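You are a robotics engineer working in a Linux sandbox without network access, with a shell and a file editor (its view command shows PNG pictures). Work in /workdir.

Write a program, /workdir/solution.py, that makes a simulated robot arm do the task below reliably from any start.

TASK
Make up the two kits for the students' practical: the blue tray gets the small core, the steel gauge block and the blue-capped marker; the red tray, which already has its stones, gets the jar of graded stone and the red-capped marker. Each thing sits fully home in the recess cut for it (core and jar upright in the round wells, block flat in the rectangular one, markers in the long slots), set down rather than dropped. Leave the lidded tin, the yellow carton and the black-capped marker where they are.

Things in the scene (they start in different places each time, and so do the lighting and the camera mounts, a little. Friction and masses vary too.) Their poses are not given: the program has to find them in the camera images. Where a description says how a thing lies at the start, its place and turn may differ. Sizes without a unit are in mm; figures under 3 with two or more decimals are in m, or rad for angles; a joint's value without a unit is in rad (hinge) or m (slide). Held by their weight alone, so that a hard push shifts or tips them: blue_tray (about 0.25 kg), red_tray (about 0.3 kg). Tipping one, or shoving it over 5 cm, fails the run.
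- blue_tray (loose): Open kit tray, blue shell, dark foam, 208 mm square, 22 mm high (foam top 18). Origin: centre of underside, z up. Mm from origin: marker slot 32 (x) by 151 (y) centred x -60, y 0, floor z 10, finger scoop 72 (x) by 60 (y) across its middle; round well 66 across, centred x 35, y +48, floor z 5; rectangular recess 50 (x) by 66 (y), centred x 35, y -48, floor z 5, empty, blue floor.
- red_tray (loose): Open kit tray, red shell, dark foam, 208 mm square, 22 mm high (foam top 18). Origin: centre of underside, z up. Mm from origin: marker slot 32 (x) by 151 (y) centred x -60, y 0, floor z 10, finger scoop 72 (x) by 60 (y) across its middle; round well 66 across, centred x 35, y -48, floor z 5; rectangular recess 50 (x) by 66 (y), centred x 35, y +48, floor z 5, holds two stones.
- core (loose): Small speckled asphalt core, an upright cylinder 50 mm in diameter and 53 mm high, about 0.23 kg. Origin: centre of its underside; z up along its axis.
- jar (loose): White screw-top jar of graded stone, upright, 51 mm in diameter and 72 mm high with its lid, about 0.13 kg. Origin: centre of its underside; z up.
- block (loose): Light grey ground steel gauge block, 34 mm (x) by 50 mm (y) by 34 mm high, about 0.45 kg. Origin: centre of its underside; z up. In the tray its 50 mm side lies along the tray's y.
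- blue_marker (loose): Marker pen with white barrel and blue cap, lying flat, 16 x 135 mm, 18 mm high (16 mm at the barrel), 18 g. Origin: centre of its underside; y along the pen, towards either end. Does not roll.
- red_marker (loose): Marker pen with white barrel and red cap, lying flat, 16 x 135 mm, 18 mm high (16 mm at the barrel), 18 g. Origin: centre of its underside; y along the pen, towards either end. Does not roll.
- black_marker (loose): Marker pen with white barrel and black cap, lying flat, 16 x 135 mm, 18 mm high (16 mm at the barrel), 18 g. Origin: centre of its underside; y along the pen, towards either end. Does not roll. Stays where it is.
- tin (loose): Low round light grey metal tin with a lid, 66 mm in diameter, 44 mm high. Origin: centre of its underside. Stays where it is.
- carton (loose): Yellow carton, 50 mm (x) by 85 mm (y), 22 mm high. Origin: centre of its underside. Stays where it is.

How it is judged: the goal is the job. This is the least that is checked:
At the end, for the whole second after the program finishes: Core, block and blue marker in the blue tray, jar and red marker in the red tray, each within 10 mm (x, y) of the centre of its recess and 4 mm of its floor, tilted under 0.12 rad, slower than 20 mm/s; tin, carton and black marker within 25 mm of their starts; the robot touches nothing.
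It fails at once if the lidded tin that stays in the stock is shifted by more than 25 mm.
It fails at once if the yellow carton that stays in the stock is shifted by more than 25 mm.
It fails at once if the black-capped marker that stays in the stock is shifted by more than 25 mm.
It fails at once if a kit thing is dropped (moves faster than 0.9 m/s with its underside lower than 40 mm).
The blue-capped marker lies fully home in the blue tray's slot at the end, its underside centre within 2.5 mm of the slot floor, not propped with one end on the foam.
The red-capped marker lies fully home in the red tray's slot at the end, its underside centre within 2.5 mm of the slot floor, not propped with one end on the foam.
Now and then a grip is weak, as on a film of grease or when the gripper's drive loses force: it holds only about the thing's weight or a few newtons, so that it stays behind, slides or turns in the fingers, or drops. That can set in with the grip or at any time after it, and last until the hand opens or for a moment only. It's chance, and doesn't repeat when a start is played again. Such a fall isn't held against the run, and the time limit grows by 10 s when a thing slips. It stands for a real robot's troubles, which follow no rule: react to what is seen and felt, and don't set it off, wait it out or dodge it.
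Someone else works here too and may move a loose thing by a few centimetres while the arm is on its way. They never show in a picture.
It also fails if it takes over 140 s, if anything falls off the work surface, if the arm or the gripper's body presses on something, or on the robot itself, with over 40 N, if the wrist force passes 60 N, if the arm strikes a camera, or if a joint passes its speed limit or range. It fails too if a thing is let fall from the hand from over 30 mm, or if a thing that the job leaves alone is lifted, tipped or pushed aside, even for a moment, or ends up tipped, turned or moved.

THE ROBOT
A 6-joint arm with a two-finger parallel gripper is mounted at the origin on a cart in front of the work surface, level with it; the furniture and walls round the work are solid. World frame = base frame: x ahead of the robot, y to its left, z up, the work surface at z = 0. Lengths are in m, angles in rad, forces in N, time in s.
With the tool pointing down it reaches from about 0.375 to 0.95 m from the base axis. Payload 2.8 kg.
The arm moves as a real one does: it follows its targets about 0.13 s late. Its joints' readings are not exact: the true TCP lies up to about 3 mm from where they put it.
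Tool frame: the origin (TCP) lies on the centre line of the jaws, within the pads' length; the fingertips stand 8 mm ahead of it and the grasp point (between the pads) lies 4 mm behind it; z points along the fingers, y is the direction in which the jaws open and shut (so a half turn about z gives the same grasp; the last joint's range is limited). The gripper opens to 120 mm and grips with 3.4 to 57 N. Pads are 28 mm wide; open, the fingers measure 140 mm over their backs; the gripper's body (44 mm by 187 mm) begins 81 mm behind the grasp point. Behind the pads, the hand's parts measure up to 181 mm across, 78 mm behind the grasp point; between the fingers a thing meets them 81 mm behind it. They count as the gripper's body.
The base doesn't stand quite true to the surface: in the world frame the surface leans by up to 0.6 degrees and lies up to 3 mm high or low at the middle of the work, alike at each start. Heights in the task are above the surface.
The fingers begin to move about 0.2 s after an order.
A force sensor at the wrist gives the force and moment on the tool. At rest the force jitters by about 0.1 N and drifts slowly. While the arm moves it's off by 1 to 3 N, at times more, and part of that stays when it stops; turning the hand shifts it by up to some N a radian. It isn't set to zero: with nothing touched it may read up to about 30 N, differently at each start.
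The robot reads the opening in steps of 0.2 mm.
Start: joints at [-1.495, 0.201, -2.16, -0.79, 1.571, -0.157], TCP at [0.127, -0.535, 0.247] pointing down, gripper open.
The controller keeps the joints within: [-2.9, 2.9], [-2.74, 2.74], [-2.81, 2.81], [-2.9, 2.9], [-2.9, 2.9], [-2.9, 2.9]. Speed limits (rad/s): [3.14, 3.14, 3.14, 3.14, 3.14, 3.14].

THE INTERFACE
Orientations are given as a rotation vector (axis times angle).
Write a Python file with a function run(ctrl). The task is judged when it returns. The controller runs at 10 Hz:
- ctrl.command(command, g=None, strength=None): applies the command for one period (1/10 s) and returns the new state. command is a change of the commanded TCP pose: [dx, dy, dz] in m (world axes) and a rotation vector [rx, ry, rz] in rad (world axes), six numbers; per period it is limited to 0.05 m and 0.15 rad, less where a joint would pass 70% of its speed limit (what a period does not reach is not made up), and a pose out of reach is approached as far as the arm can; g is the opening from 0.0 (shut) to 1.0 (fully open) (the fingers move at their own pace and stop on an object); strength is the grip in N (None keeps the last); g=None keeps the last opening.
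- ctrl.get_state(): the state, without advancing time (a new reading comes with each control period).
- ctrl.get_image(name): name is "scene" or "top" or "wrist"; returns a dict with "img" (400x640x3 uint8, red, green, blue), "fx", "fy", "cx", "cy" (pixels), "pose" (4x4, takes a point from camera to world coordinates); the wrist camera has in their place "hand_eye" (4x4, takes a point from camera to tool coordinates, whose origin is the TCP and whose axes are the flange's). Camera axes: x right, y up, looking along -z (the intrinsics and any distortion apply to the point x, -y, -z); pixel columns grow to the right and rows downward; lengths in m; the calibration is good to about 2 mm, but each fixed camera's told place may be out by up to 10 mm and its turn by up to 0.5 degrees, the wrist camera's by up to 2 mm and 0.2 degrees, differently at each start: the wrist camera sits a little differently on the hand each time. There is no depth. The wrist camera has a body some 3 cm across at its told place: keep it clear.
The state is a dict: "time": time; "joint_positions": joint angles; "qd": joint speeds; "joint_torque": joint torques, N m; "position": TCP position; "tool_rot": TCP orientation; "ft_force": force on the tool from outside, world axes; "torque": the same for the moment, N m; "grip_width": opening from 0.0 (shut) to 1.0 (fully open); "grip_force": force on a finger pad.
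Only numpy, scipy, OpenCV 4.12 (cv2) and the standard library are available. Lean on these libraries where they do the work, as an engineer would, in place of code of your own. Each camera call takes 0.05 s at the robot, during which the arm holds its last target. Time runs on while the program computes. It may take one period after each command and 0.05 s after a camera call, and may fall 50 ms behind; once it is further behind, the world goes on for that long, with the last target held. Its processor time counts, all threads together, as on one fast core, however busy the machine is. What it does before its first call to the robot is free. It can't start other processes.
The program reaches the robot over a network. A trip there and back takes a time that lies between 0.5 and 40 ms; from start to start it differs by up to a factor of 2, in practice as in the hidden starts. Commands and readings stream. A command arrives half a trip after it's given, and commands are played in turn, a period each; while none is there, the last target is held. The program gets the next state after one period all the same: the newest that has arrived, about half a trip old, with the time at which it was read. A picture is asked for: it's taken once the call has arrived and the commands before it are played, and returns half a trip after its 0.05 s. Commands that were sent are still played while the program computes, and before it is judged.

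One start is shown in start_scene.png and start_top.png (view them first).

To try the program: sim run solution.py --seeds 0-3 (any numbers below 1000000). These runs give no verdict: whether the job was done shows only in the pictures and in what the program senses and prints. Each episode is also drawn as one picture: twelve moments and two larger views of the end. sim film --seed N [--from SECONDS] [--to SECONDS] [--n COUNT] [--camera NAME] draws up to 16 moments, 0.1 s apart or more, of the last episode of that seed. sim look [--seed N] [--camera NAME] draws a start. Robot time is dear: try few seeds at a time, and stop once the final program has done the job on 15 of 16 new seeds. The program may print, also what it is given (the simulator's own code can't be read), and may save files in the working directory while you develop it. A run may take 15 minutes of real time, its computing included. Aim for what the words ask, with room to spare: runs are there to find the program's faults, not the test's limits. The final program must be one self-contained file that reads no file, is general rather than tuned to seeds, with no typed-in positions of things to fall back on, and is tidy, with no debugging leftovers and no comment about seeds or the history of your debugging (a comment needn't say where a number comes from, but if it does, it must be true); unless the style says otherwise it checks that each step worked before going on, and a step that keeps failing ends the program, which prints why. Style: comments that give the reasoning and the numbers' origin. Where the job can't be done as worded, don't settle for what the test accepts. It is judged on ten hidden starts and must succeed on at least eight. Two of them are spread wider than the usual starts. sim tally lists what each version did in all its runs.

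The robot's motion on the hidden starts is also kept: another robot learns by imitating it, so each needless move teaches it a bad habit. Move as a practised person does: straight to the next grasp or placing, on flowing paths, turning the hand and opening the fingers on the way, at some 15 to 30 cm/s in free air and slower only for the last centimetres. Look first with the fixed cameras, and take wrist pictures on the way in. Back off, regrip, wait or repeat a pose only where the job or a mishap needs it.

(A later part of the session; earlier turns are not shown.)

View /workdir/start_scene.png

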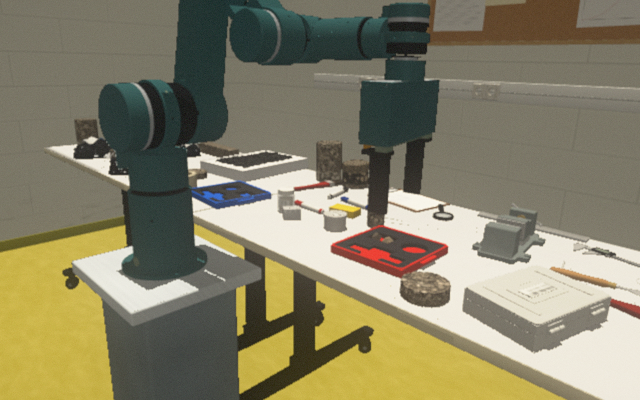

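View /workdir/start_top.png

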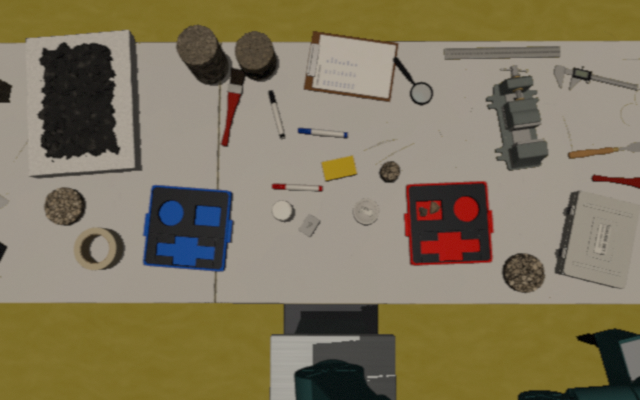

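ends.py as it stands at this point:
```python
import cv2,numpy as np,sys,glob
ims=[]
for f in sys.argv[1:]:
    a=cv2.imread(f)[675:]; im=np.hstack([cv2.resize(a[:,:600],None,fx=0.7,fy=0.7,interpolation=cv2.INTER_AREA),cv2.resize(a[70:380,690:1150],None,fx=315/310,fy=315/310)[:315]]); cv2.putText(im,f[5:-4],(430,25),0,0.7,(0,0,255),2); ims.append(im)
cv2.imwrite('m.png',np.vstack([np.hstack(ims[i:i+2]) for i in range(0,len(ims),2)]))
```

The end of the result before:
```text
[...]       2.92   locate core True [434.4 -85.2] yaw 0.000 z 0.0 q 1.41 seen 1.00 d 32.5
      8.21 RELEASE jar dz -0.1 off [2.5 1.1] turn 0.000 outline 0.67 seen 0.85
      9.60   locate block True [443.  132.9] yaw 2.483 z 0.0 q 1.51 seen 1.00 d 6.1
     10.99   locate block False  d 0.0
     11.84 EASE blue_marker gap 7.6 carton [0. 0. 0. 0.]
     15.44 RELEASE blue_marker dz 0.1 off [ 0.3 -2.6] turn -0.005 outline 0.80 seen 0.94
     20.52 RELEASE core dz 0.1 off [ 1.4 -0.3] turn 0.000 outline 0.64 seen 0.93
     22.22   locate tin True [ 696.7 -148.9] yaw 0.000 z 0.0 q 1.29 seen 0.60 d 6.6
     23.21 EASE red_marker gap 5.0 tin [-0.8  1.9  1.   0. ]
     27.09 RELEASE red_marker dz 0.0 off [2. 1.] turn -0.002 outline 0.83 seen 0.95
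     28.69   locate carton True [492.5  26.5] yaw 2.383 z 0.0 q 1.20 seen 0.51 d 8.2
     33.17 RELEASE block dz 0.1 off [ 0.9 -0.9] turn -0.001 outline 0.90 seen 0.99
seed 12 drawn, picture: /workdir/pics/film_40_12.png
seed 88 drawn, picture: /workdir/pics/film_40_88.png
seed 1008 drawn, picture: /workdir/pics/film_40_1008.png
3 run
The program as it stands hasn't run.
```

```bash
cd /workdir && sim tally | tail -2; cat tr.py; python3 tr.py 221154822 23.5 25; python3 tr.py 221154822 26.2 27.8
```

```text
version 14, dev.py: 3 runs, on seeds 12,88,1008; peak wrist force 12 N, highest fall 0 mm, largest shift of a thing to be left alone 0 mm
The program as it stands hasn't run.
from solution import *
import pickle,sys
np.set_printoptions(precision=1,suppress=True,linewidth=200,floatmode='fixed')
L=pickle.load(open(f'data/r{sys.argv[1]}.pkl','rb'))
for e in L:
    if e[0] in('cmd','img'):
        s=e[3]
        if float(sys.argv[2])<=s['time']<=float(sys.argv[3]):
            T=TO_SURFACE@transform(Rotation.from_rotvec(s['tool_rot']),s['position']); p=(T[:3,3]+TIP*T[:3,2])*1e3
            print('%.2f'%s['time'],p,'%.2f'%np.arctan2(T[1,0],T[0,0]),'cmd',(e[4][:3]*1e3 if e[0]=='cmd' else 'PIC'),'F',s['ft_force'],'w %.1f g %.1f'%(s['grip_width']*120,s['grip_force']), '%.0f'%(e[2]*120) if e[0]=='cmd' else '', T[:2,2]*1e3)
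23.58 [627.3  27.1  29.3] 0.76 cmd [630.6  26.7  22.5] F [-4.3 -2.5  1.3] w 70.9 g 0.0 71 [-7.0  0.8]
23.68 [626.6  27.3  21.9] 0.76 cmd [630.6  26.7  22.0] F [-4.4 -2.5  1.0] w 70.9 g 0.0 0 [-8.5  0.9]
23.78 [628.8  27.1  21.1] 0.76 cmd [630.6  26.7  22.0] F [-4.2 -2.9  2.0] w 70.9 g 0.0 0 [-3.3  0.5]
23.88 [630.0  26.9  21.5] 0.76 cmd [630.6  26.7  22.0] F [-4.0 -2.8  1.6] w 61.3 g 0.0 0 [-0.7  0.2]
23.98 [630.3  26.7  21.7] 0.76 cmd [630.6  26.7  22.0] F [-4.6 -2.7  2.8] w 49.8 g 18.0 0 [ 0.1 -0.7]
24.07 [630.3  26.7  21.7] 0.76 cmd PIC F [-4.6 -2.4  1.8] w 49.8 g 18.0  [ 0.1 -0.4]
24.17 [630.4  26.7  21.7] 0.76 cmd [630.6  26.7  22.7] F [-4.6 -2.4  1.7] w 49.8 g 15.8 0 [ 0.1 -0.5]
24.27 [630.4  26.7  21.7] 0.76 cmd [630.6  26.7  28.0] F [-4.6 -2.5  1.5] w 49.8 g 15.2 0 [ 0.1 -0.5]
24.37 [630.1  26.8  22.0] 0.76 cmd [630.7  25.9  39.8] F [-3.9 -2.3 -0.2] w 49.8 g 15.2 0 [-0.9 -0.3]
24.47 [631.7  26.7  31.2] 0.76 cmd [631.0  19.2  56.4] F [-3.7 -2.2 -0.2] w 49.8 g 15.2 0 [-0.1 -0.3]
24.57 [634.1  24.5  47.9] 0.77 cmd [631.7   3.5  72.9] F [-3.6 -2.0  0.6] w 49.4 g 15.2 0 [ 5.7 -0.2]
24.67 [635.6  13.4  65.2] 0.77 cmd [632.8 -20.1  84.8] F [-3.6 -1.8  1.7] w 11.6 g 0.0 0 [ 9.0 -1.2]
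24.77 [636.9  -5.6  79.6] 0.77 cmd [632.8 -20.1  85.9] F [-3.6 -3.0  1.7] w 1.4 g 0.0 99 [10.8 -2.8]
24.87 [636.5 -17.1  86.0] 0.76 cmd [632.8 -20.1  92.4] F [-3.7 -3.3  2.7] w 0.4 g 0.0 99 [ 8.9 -2.6]
24.97 [633.3 -18.9  88.2] 0.76 cmd [632.8 -20.1  98.9] F [-4.6 -2.8  1.2] w 10.2 g 0.0 99 [ 0.2 -1.1]
26.23 [631.4  17.7  91.1] 1.24 cmd [635.0  24.7  69.7] F [-4.3 -2.0  1.7] w 70.9 g 0.0 71 [-5.5  0.8]
26.32 [631.7  20.0  81.3] 1.26 cmd PIC F [-3.6 -2.3  3.2] w 70.9 g 0.0  [-4.8  0.7]
26.48 [632.6  22.4  69.4] 1.28 cmd [634.6  24.0  52.3] F [-4.4 -2.5  2.6] w 70.9 g 0.0 71 [-4.6  0.6]
26.58 [636.5  22.7  62.6] 1.28 cmd [634.2  23.3  37.0] F [-2.7 -2.8  3.9] w 70.9 g 0.0 71 [ 6.0 -0.4]
26.68 [633.4  23.0  44.7] 1.28 cmd [634.2  23.3  26.9] F [-4.5 -2.0  1.0] w 70.9 g 0.0 71 [-2.7  0.5]
26.78 [632.8  23.1  31.7] 1.28 cmd [634.2  23.3  22.5] F [-3.8 -2.7  1.4] w 70.9 g 0.0 71 [-4.2  0.5]
26.88 [633.1  23.2  24.4] 1.28 cmd [634.2  23.3  22.0] F [-3.5 -2.7  1.7] w 70.9 g 0.0 0 [-3.3  0.5]
26.98 [633.7  23.1  22.2] 1.28 cmd [634.2  23.3  22.0] F [-4.0 -2.9  1.6] w 70.9 g 0.0 0 [-1.3  0.3]
27.08 [634.4  23.0  22.2] 1.28 cmd [634.2  23.3  22.0] F [-3.7 -2.7  2.2] w 61.3 g 0.0 0 [0.7 0.1]
27.18 [634.6  23.0  22.3] 1.28 cmd [634.2  23.3  22.0] F [-4.3 -2.6  3.5] w 49.8 g 18.0 0 [ 1.3 -0.1]
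27.27 [634.6  23.0  22.3] 1.28 cmd PIC F [-4.9 -2.7  3.9] w 49.8 g 18.0  [ 1.3 -0.1]
27.38 [634.6  23.0  22.3] 1.28 cmd [634.2  23.3  22.7] F [-5.2 -2.9  5.3] w 49.8 g 18.0 0 [ 1.5 -0.2]
27.48 [634.6  23.0  22.3] 1.28 cmd [634.2  23.3  28.0] F [-5.3 -2.5  5.0] w 49.8 g 18.0 0 [ 1.5 -0.2]
27.57 [634.2  23.0  22.4] 1.28 cmd [634.2  22.5  40.0] F [-3.3 -3.0 -0.8] w 49.8 g 18.0 0 [0.0 0.3]
27.68 [634.9  23.0  30.7] 1.29 cmd [634.5  15.9  56.6] F [-3.1 -2.7 -0.9] w 49.8 g 18.0 0 [-1.5  0.4]
27.77 [637.0  22.0  47.6] 1.29 cmd [635.0   0.4  73.3] F [-2.9 -0.9  0.1] w 49.8 g 18.0 0 [4.5 0.7]
```

```bash
cd /workdir && awk 'length>120' solution.py; sim run solution.py --seeds 3000-3003 && python3 ends.py pics/film_*_300[0-3].png; sim tally | tail -1
```

View /workdir/m.png

```text
seed 3000: ran (37.28 s, 0.49 s of it while the program computed)
  peaks (forces smoothed over 0.04 s; joint_speed as a share of its limit): {'wrist_N': 10.12, 'joint_speed': 0.29}; upsets: ['core was moved 17 mm at 11.4 s']
  printed:
      7.4 s  jar is home
     14.3 s  blue_marker is home
     19.9 s  core is home
     23.5 s  block: it slipped out of the fingers
     28.8 s  block is home
     35.0 s  red_marker is home
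seed 3001: ran (36.49 s, 0.6 s of it while the program computed)
  peaks (forces smoothed over 0.04 s; joint_speed as a share of its limit): {'wrist_N': 12.21, 'joint_speed': 0.27}
  printed:
      8.2 s  jar is home
     14.2 s  core is home
     20.4 s  red_marker is home
     23.9 s  blue_marker: the grip was weak
     27.9 s  blue_marker is home
     34.3 s  block is home
seed 3002: ran (35.58 s, 0.53 s of it while the program computed)
  peaks (forces smoothed over 0.04 s; joint_speed as a share of its limit): {'wrist_N': 8.06, 'joint_speed': 0.28}
  printed:
      5.0 s  red_marker: the grip was weak
      6.0 s  red_marker: the grip was weak
     10.1 s  red_marker is home
     15.4 s  jar is home
     21.4 s  core is home
     27.6 s  block is home
     33.4 s  blue_marker is home
seed 3003: ran (33.02 s, 0.61 s of it while the program computed)
  peaks (forces smoothed over 0.04 s; joint_speed as a share of its limit): {'wrist_N': 12.53, 'joint_speed': 0.3}
  printed:
      7.8 s  core is home
     13.9 s  blue_marker is home
     18.8 s  block is home
     24.7 s  jar is home
     30.8 s  red_marker is home
seed 3000 drawn, picture: /workdir/pics/film_44_3000.png
seed 3001 drawn, picture: /workdir/pics/film_44_3001.png
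seed 3002 drawn, picture: /workdir/pics/film_44_3002.png
seed 3003 drawn, picture: /workdir/pics/film_44_3003.png
4 run
version 15, solution.py as it stands: 4 runs, on seeds 3000-3003; peak wrist force 12 N, highest fall 0 mm, largest shift of a thing to be left alone 0 mm
```

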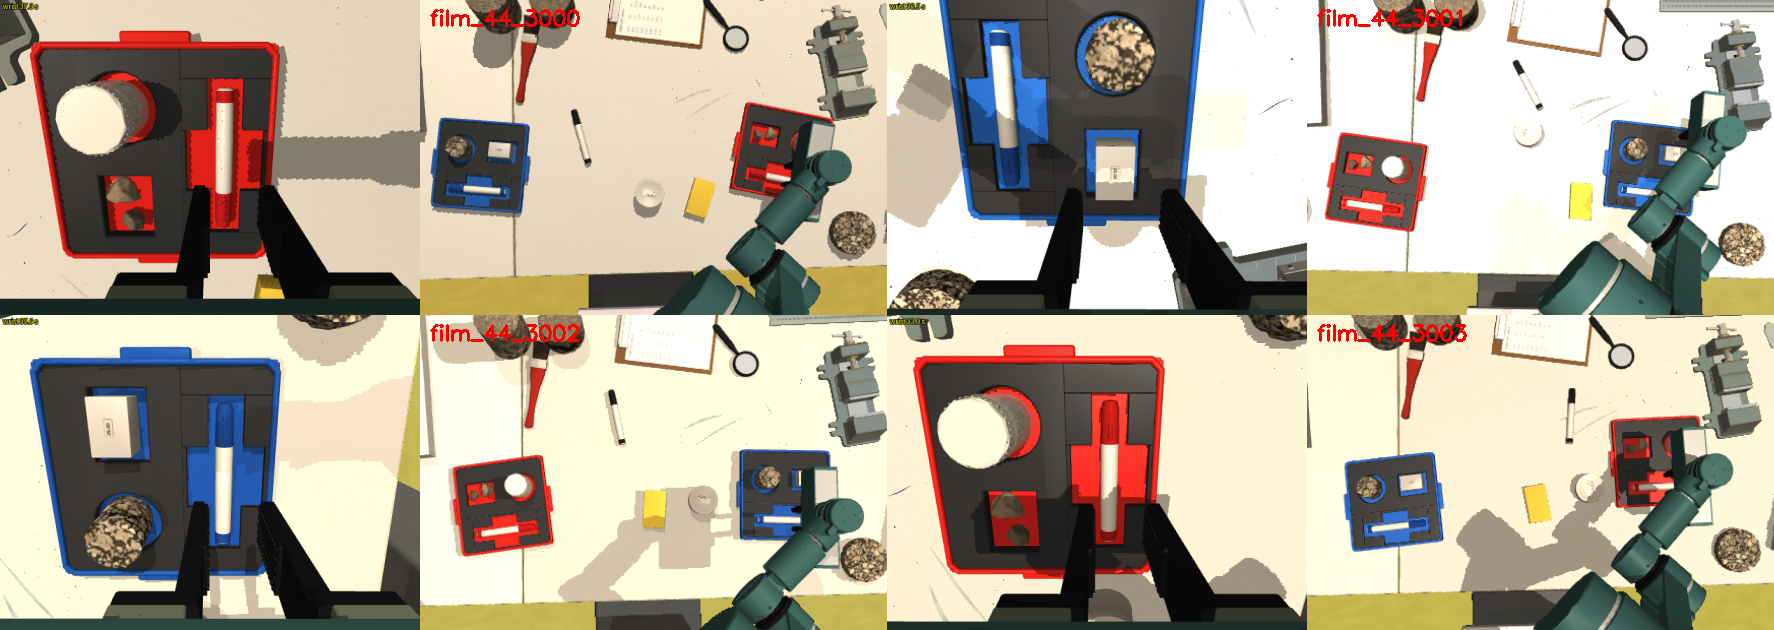

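```bash
cd /workdir && sim run solution.py --seeds 3004-3009 && python3 ends.py pics/film_*_300[4-9].png; sim tally | tail -1
```

View /workdir/m.png

```text
seed 3004: ran (35.38 s, 1.07 s of it while the program computed)
  peaks (forces smoothed over 0.04 s; joint_speed as a share of its limit): {'wrist_N': 11.57, 'joint_speed': 0.46}
  printed:
      8.2 s  red_marker is home
     13.9 s  jar is home
     21.7 s  blue_marker is home
     27.6 s  block is home
     33.1 s  core is home
seed 3005: ran (35.63 s, 0.67 s of it while the program computed)
  peaks (forces smoothed over 0.04 s; joint_speed as a share of its limit): {'wrist_N': 8.57, 'joint_speed': 0.4}; upsets: ['core was moved 35 mm at 2.7 s']
  printed:
      8.2 s  core is home
     15.2 s  red_marker is home
     21.3 s  jar is home
     27.3 s  block is home
     33.4 s  blue_marker is home
seed 3006: ran (35.26 s, 1.02 s of it while the program computed)
  peaks (forces smoothed over 0.04 s; joint_speed as a share of its limit): {'wrist_N': 14.73, 'joint_speed': 0.27}; upsets: ['core was moved 27 mm at 2.8 s']
  printed:
      7.9 s  core is home
     12.0 s  blue_marker: the grip was weak
     15.7 s  blue_marker is home
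     21.7 s  red_marker is home
     26.9 s  jar is home
     33.0 s  block is home
seed 3007: ran (35.11 s, 0.72 s of it while the program computed)
  peaks (forces smoothed over 0.04 s; joint_speed as a share of its limit): {'wrist_N': 10.52, 'joint_speed': 0.52}; upsets: ['core was moved 22 mm at 2.6 s']
  printed:
      7.1 s  core is home
     13.0 s  jar is home
     20.0 s  red_marker is home
     26.4 s  block is home
     32.9 s  blue_marker is home
seed 3008: ran (35.19 s, 0.76 s of it while the program computed)
  peaks (forces smoothed over 0.04 s; joint_speed as a share of its limit): {'wrist_N': 10.1, 'joint_speed': 0.47}; upsets: ['core was moved 26 mm at 3.2 s']
  printed:
      8.2 s  red_marker is home
     14.2 s  block is home
     21.0 s  core is home
     26.7 s  jar is home
     33.0 s  blue_marker is home
seed 3009: ran (33.75 s, 0.9 s of it while the program computed)
  peaks (forces smoothed over 0.04 s; joint_speed as a share of its limit): {'wrist_N': 8.84, 'joint_speed': 0.34}; upsets: ['core was moved 21 mm at 2.7 s']
  printed:
      7.4 s  jar is home
     13.1 s  red_marker is home
     19.3 s  core is home
     25.4 s  block is home
     31.5 s  blue_marker is home
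seed 3004 drawn, picture: /workdir/pics/film_50_3004.png
seed 3005 drawn, picture: /workdir/pics/film_50_3005.png
seed 3006 drawn, picture: /workdir/pics/film_50_3006.png
seed 3007 drawn, picture: /workdir/pics/film_50_3007.png
seed 3008 drawn, picture: /workdir/pics/film_50_3008.png
seed 3009 drawn, picture: /workdir/pics/film_50_3009.png
6 run
version 15, solution.py as it stands: 10 runs, on seeds 3000-3009; peak wrist force 15 N, highest fall 0 mm, largest shift of a thing to be left alone 0 mm
```

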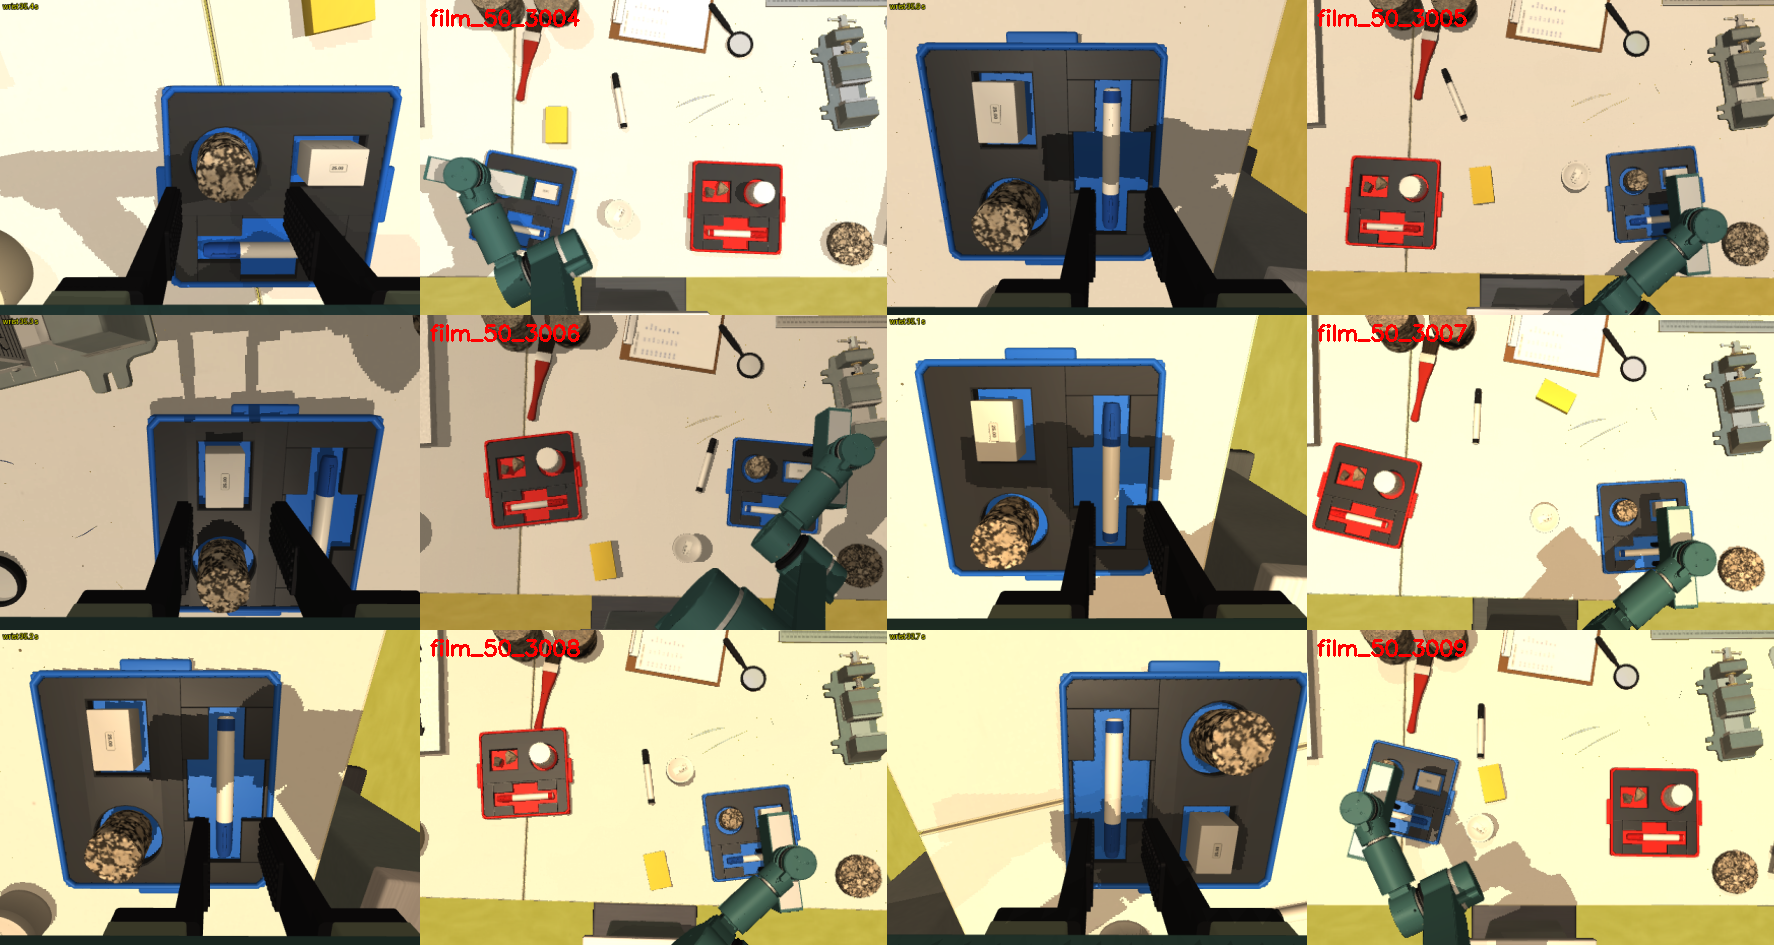

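```bash
cd /workdir && sim run solution.py --seeds 3010-3015 && python3 ends.py pics/film_*_301[0-5].png; sim tally | tail -1
```

View /workdir/m.png

```text
seed 3010: ran (36.58 s, 1.0 s of it while the program computed)
  peaks (forces smoothed over 0.04 s; joint_speed as a share of its limit): {'wrist_N': 9.54, 'joint_speed': 0.34}; upsets: ['core was moved 18 mm at 3.3 s']
  printed:
      7.6 s  jar is home
     10.9 s  blue_marker: the grip was weak
     15.3 s  blue_marker is home
     21.2 s  block is home
     26.2 s  core is home
     30.4 s  red_marker: the grip was weak
     34.3 s  red_marker is home
seed 3011: ran (34.68 s, 0.41 s of it while the program computed)
  peaks (forces smoothed over 0.04 s; joint_speed as a share of its limit): {'wrist_N': 8.72, 'joint_speed': 0.57}; upsets: ['core was moved 27 mm at 2.4 s']
  printed:
      7.7 s  jar is home
     14.4 s  blue_marker is home
     19.9 s  core is home
     26.0 s  red_marker is home
     32.5 s  block is home
seed 3012: ran (36.58 s, 0.71 s of it while the program computed)
  peaks (forces smoothed over 0.04 s; joint_speed as a share of its limit): {'wrist_N': 7.25, 'joint_speed': 0.34}
  printed:
      5.0 s  core: it slipped out of the fingers
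     10.3 s  core is home
     16.7 s  red_marker is home
     22.5 s  jar is home
     28.4 s  blue_marker is home
     34.3 s  block is home
seed 3013: ran (36.15 s, 1.18 s of it while the program computed)
  peaks (forces smoothed over 0.04 s; joint_speed as a share of its limit): {'wrist_N': 12.42, 'joint_speed': 0.58}
  printed:
      8.2 s  jar is home
     14.5 s  block is home
     21.0 s  red_marker is home
     27.3 s  core is home
     33.9 s  blue_marker is home
seed 3014: ran (35.13 s, 0.94 s of it while the program computed)
  peaks (forces smoothed over 0.04 s; joint_speed as a share of its limit): {'wrist_N': 13.18, 'joint_speed': 0.41}; upsets: ['core was moved 22 mm at 3.1 s']
  printed:
      9.3 s  core is home
     15.3 s  jar is home
     21.4 s  red_marker is home
     27.7 s  block is home
     32.9 s  blue_marker is home
seed 3015: ran (36.19 s, 0.91 s of it while the program computed)
  peaks (forces smoothed over 0.04 s; joint_speed as a share of its limit): {'wrist_N': 7.65, 'joint_speed': 0.5}; upsets: ['core was moved 17 mm at 2.9 s']
  printed:
      8.6 s  jar is home
     15.2 s  block is home
     20.7 s  blue_marker is home
     26.1 s  core is home
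     34.0 s  red_marker is home
seed 3010 drawn, picture: /workdir/pics/film_56_3010.png
seed 3011 drawn, picture: /workdir/pics/film_56_3011.png
seed 3012 drawn, picture: /workdir/pics/film_56_3012.png
seed 3013 drawn, picture: /workdir/pics/film_56_3013.png
seed 3014 drawn, picture: /workdir/pics/film_56_3014.png
seed 3015 drawn, picture: /workdir/pics/film_56_3015.png
6 run
version 15, solution.py as it stands: 16 runs, on seeds 3000-3015; peak wrist force 15 N, highest fall 0 mm, largest shift of a thing to be left alone 0 mm
```

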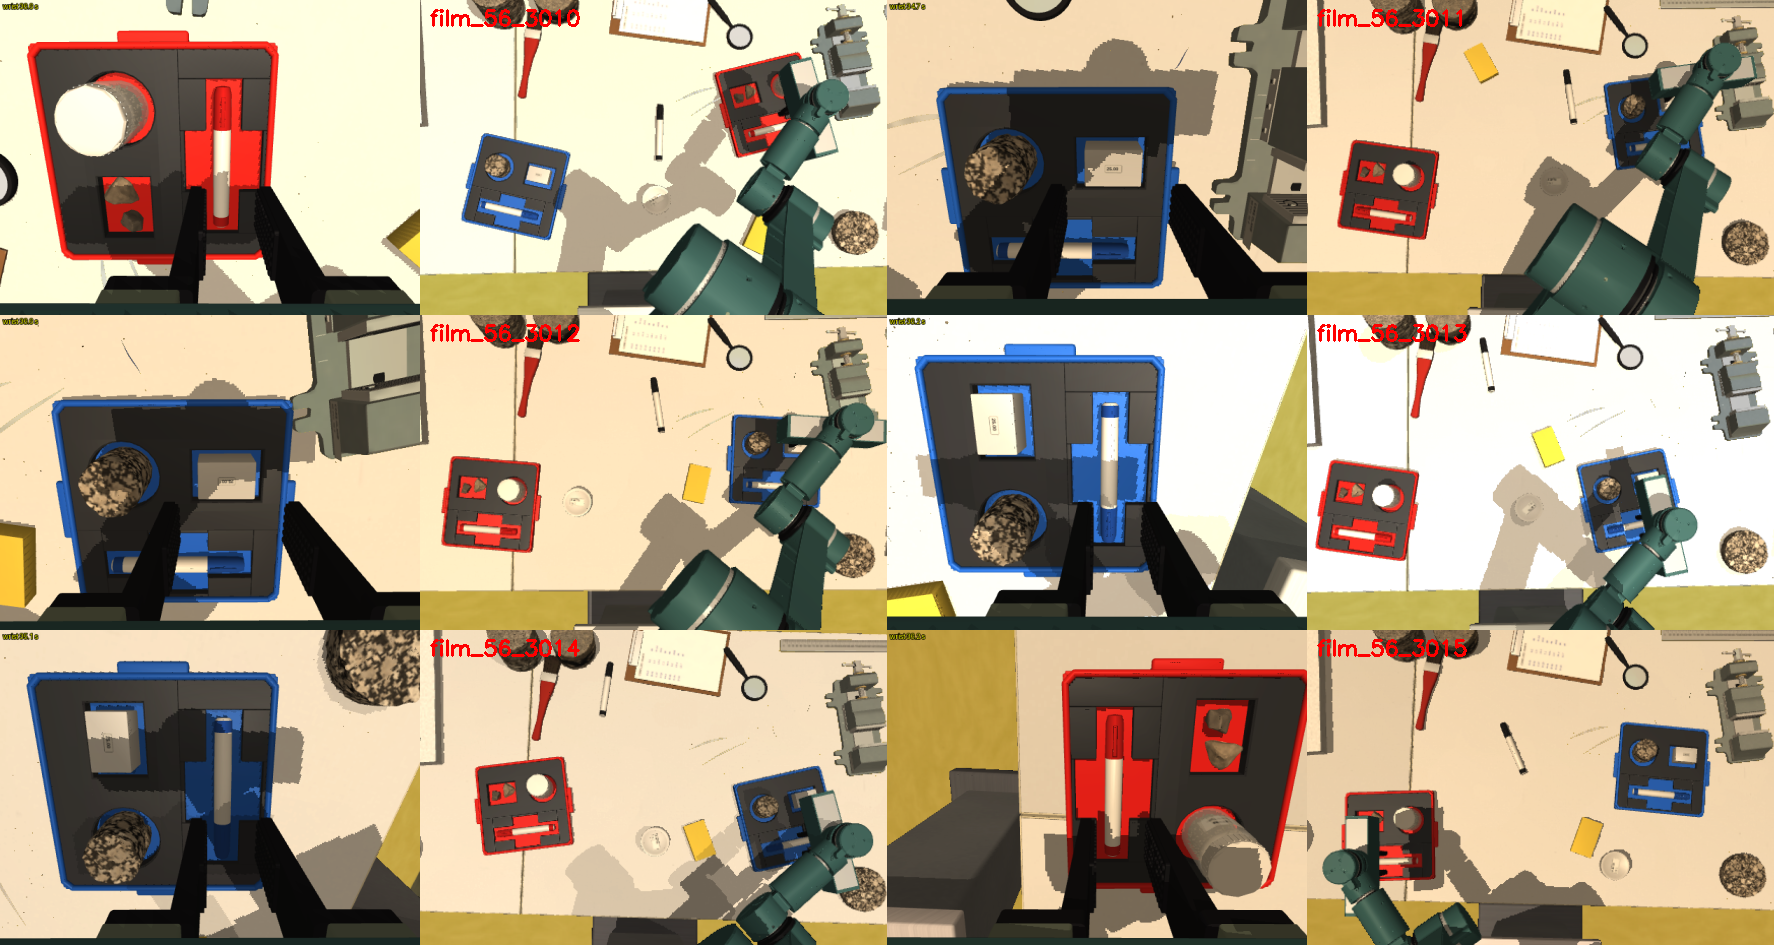

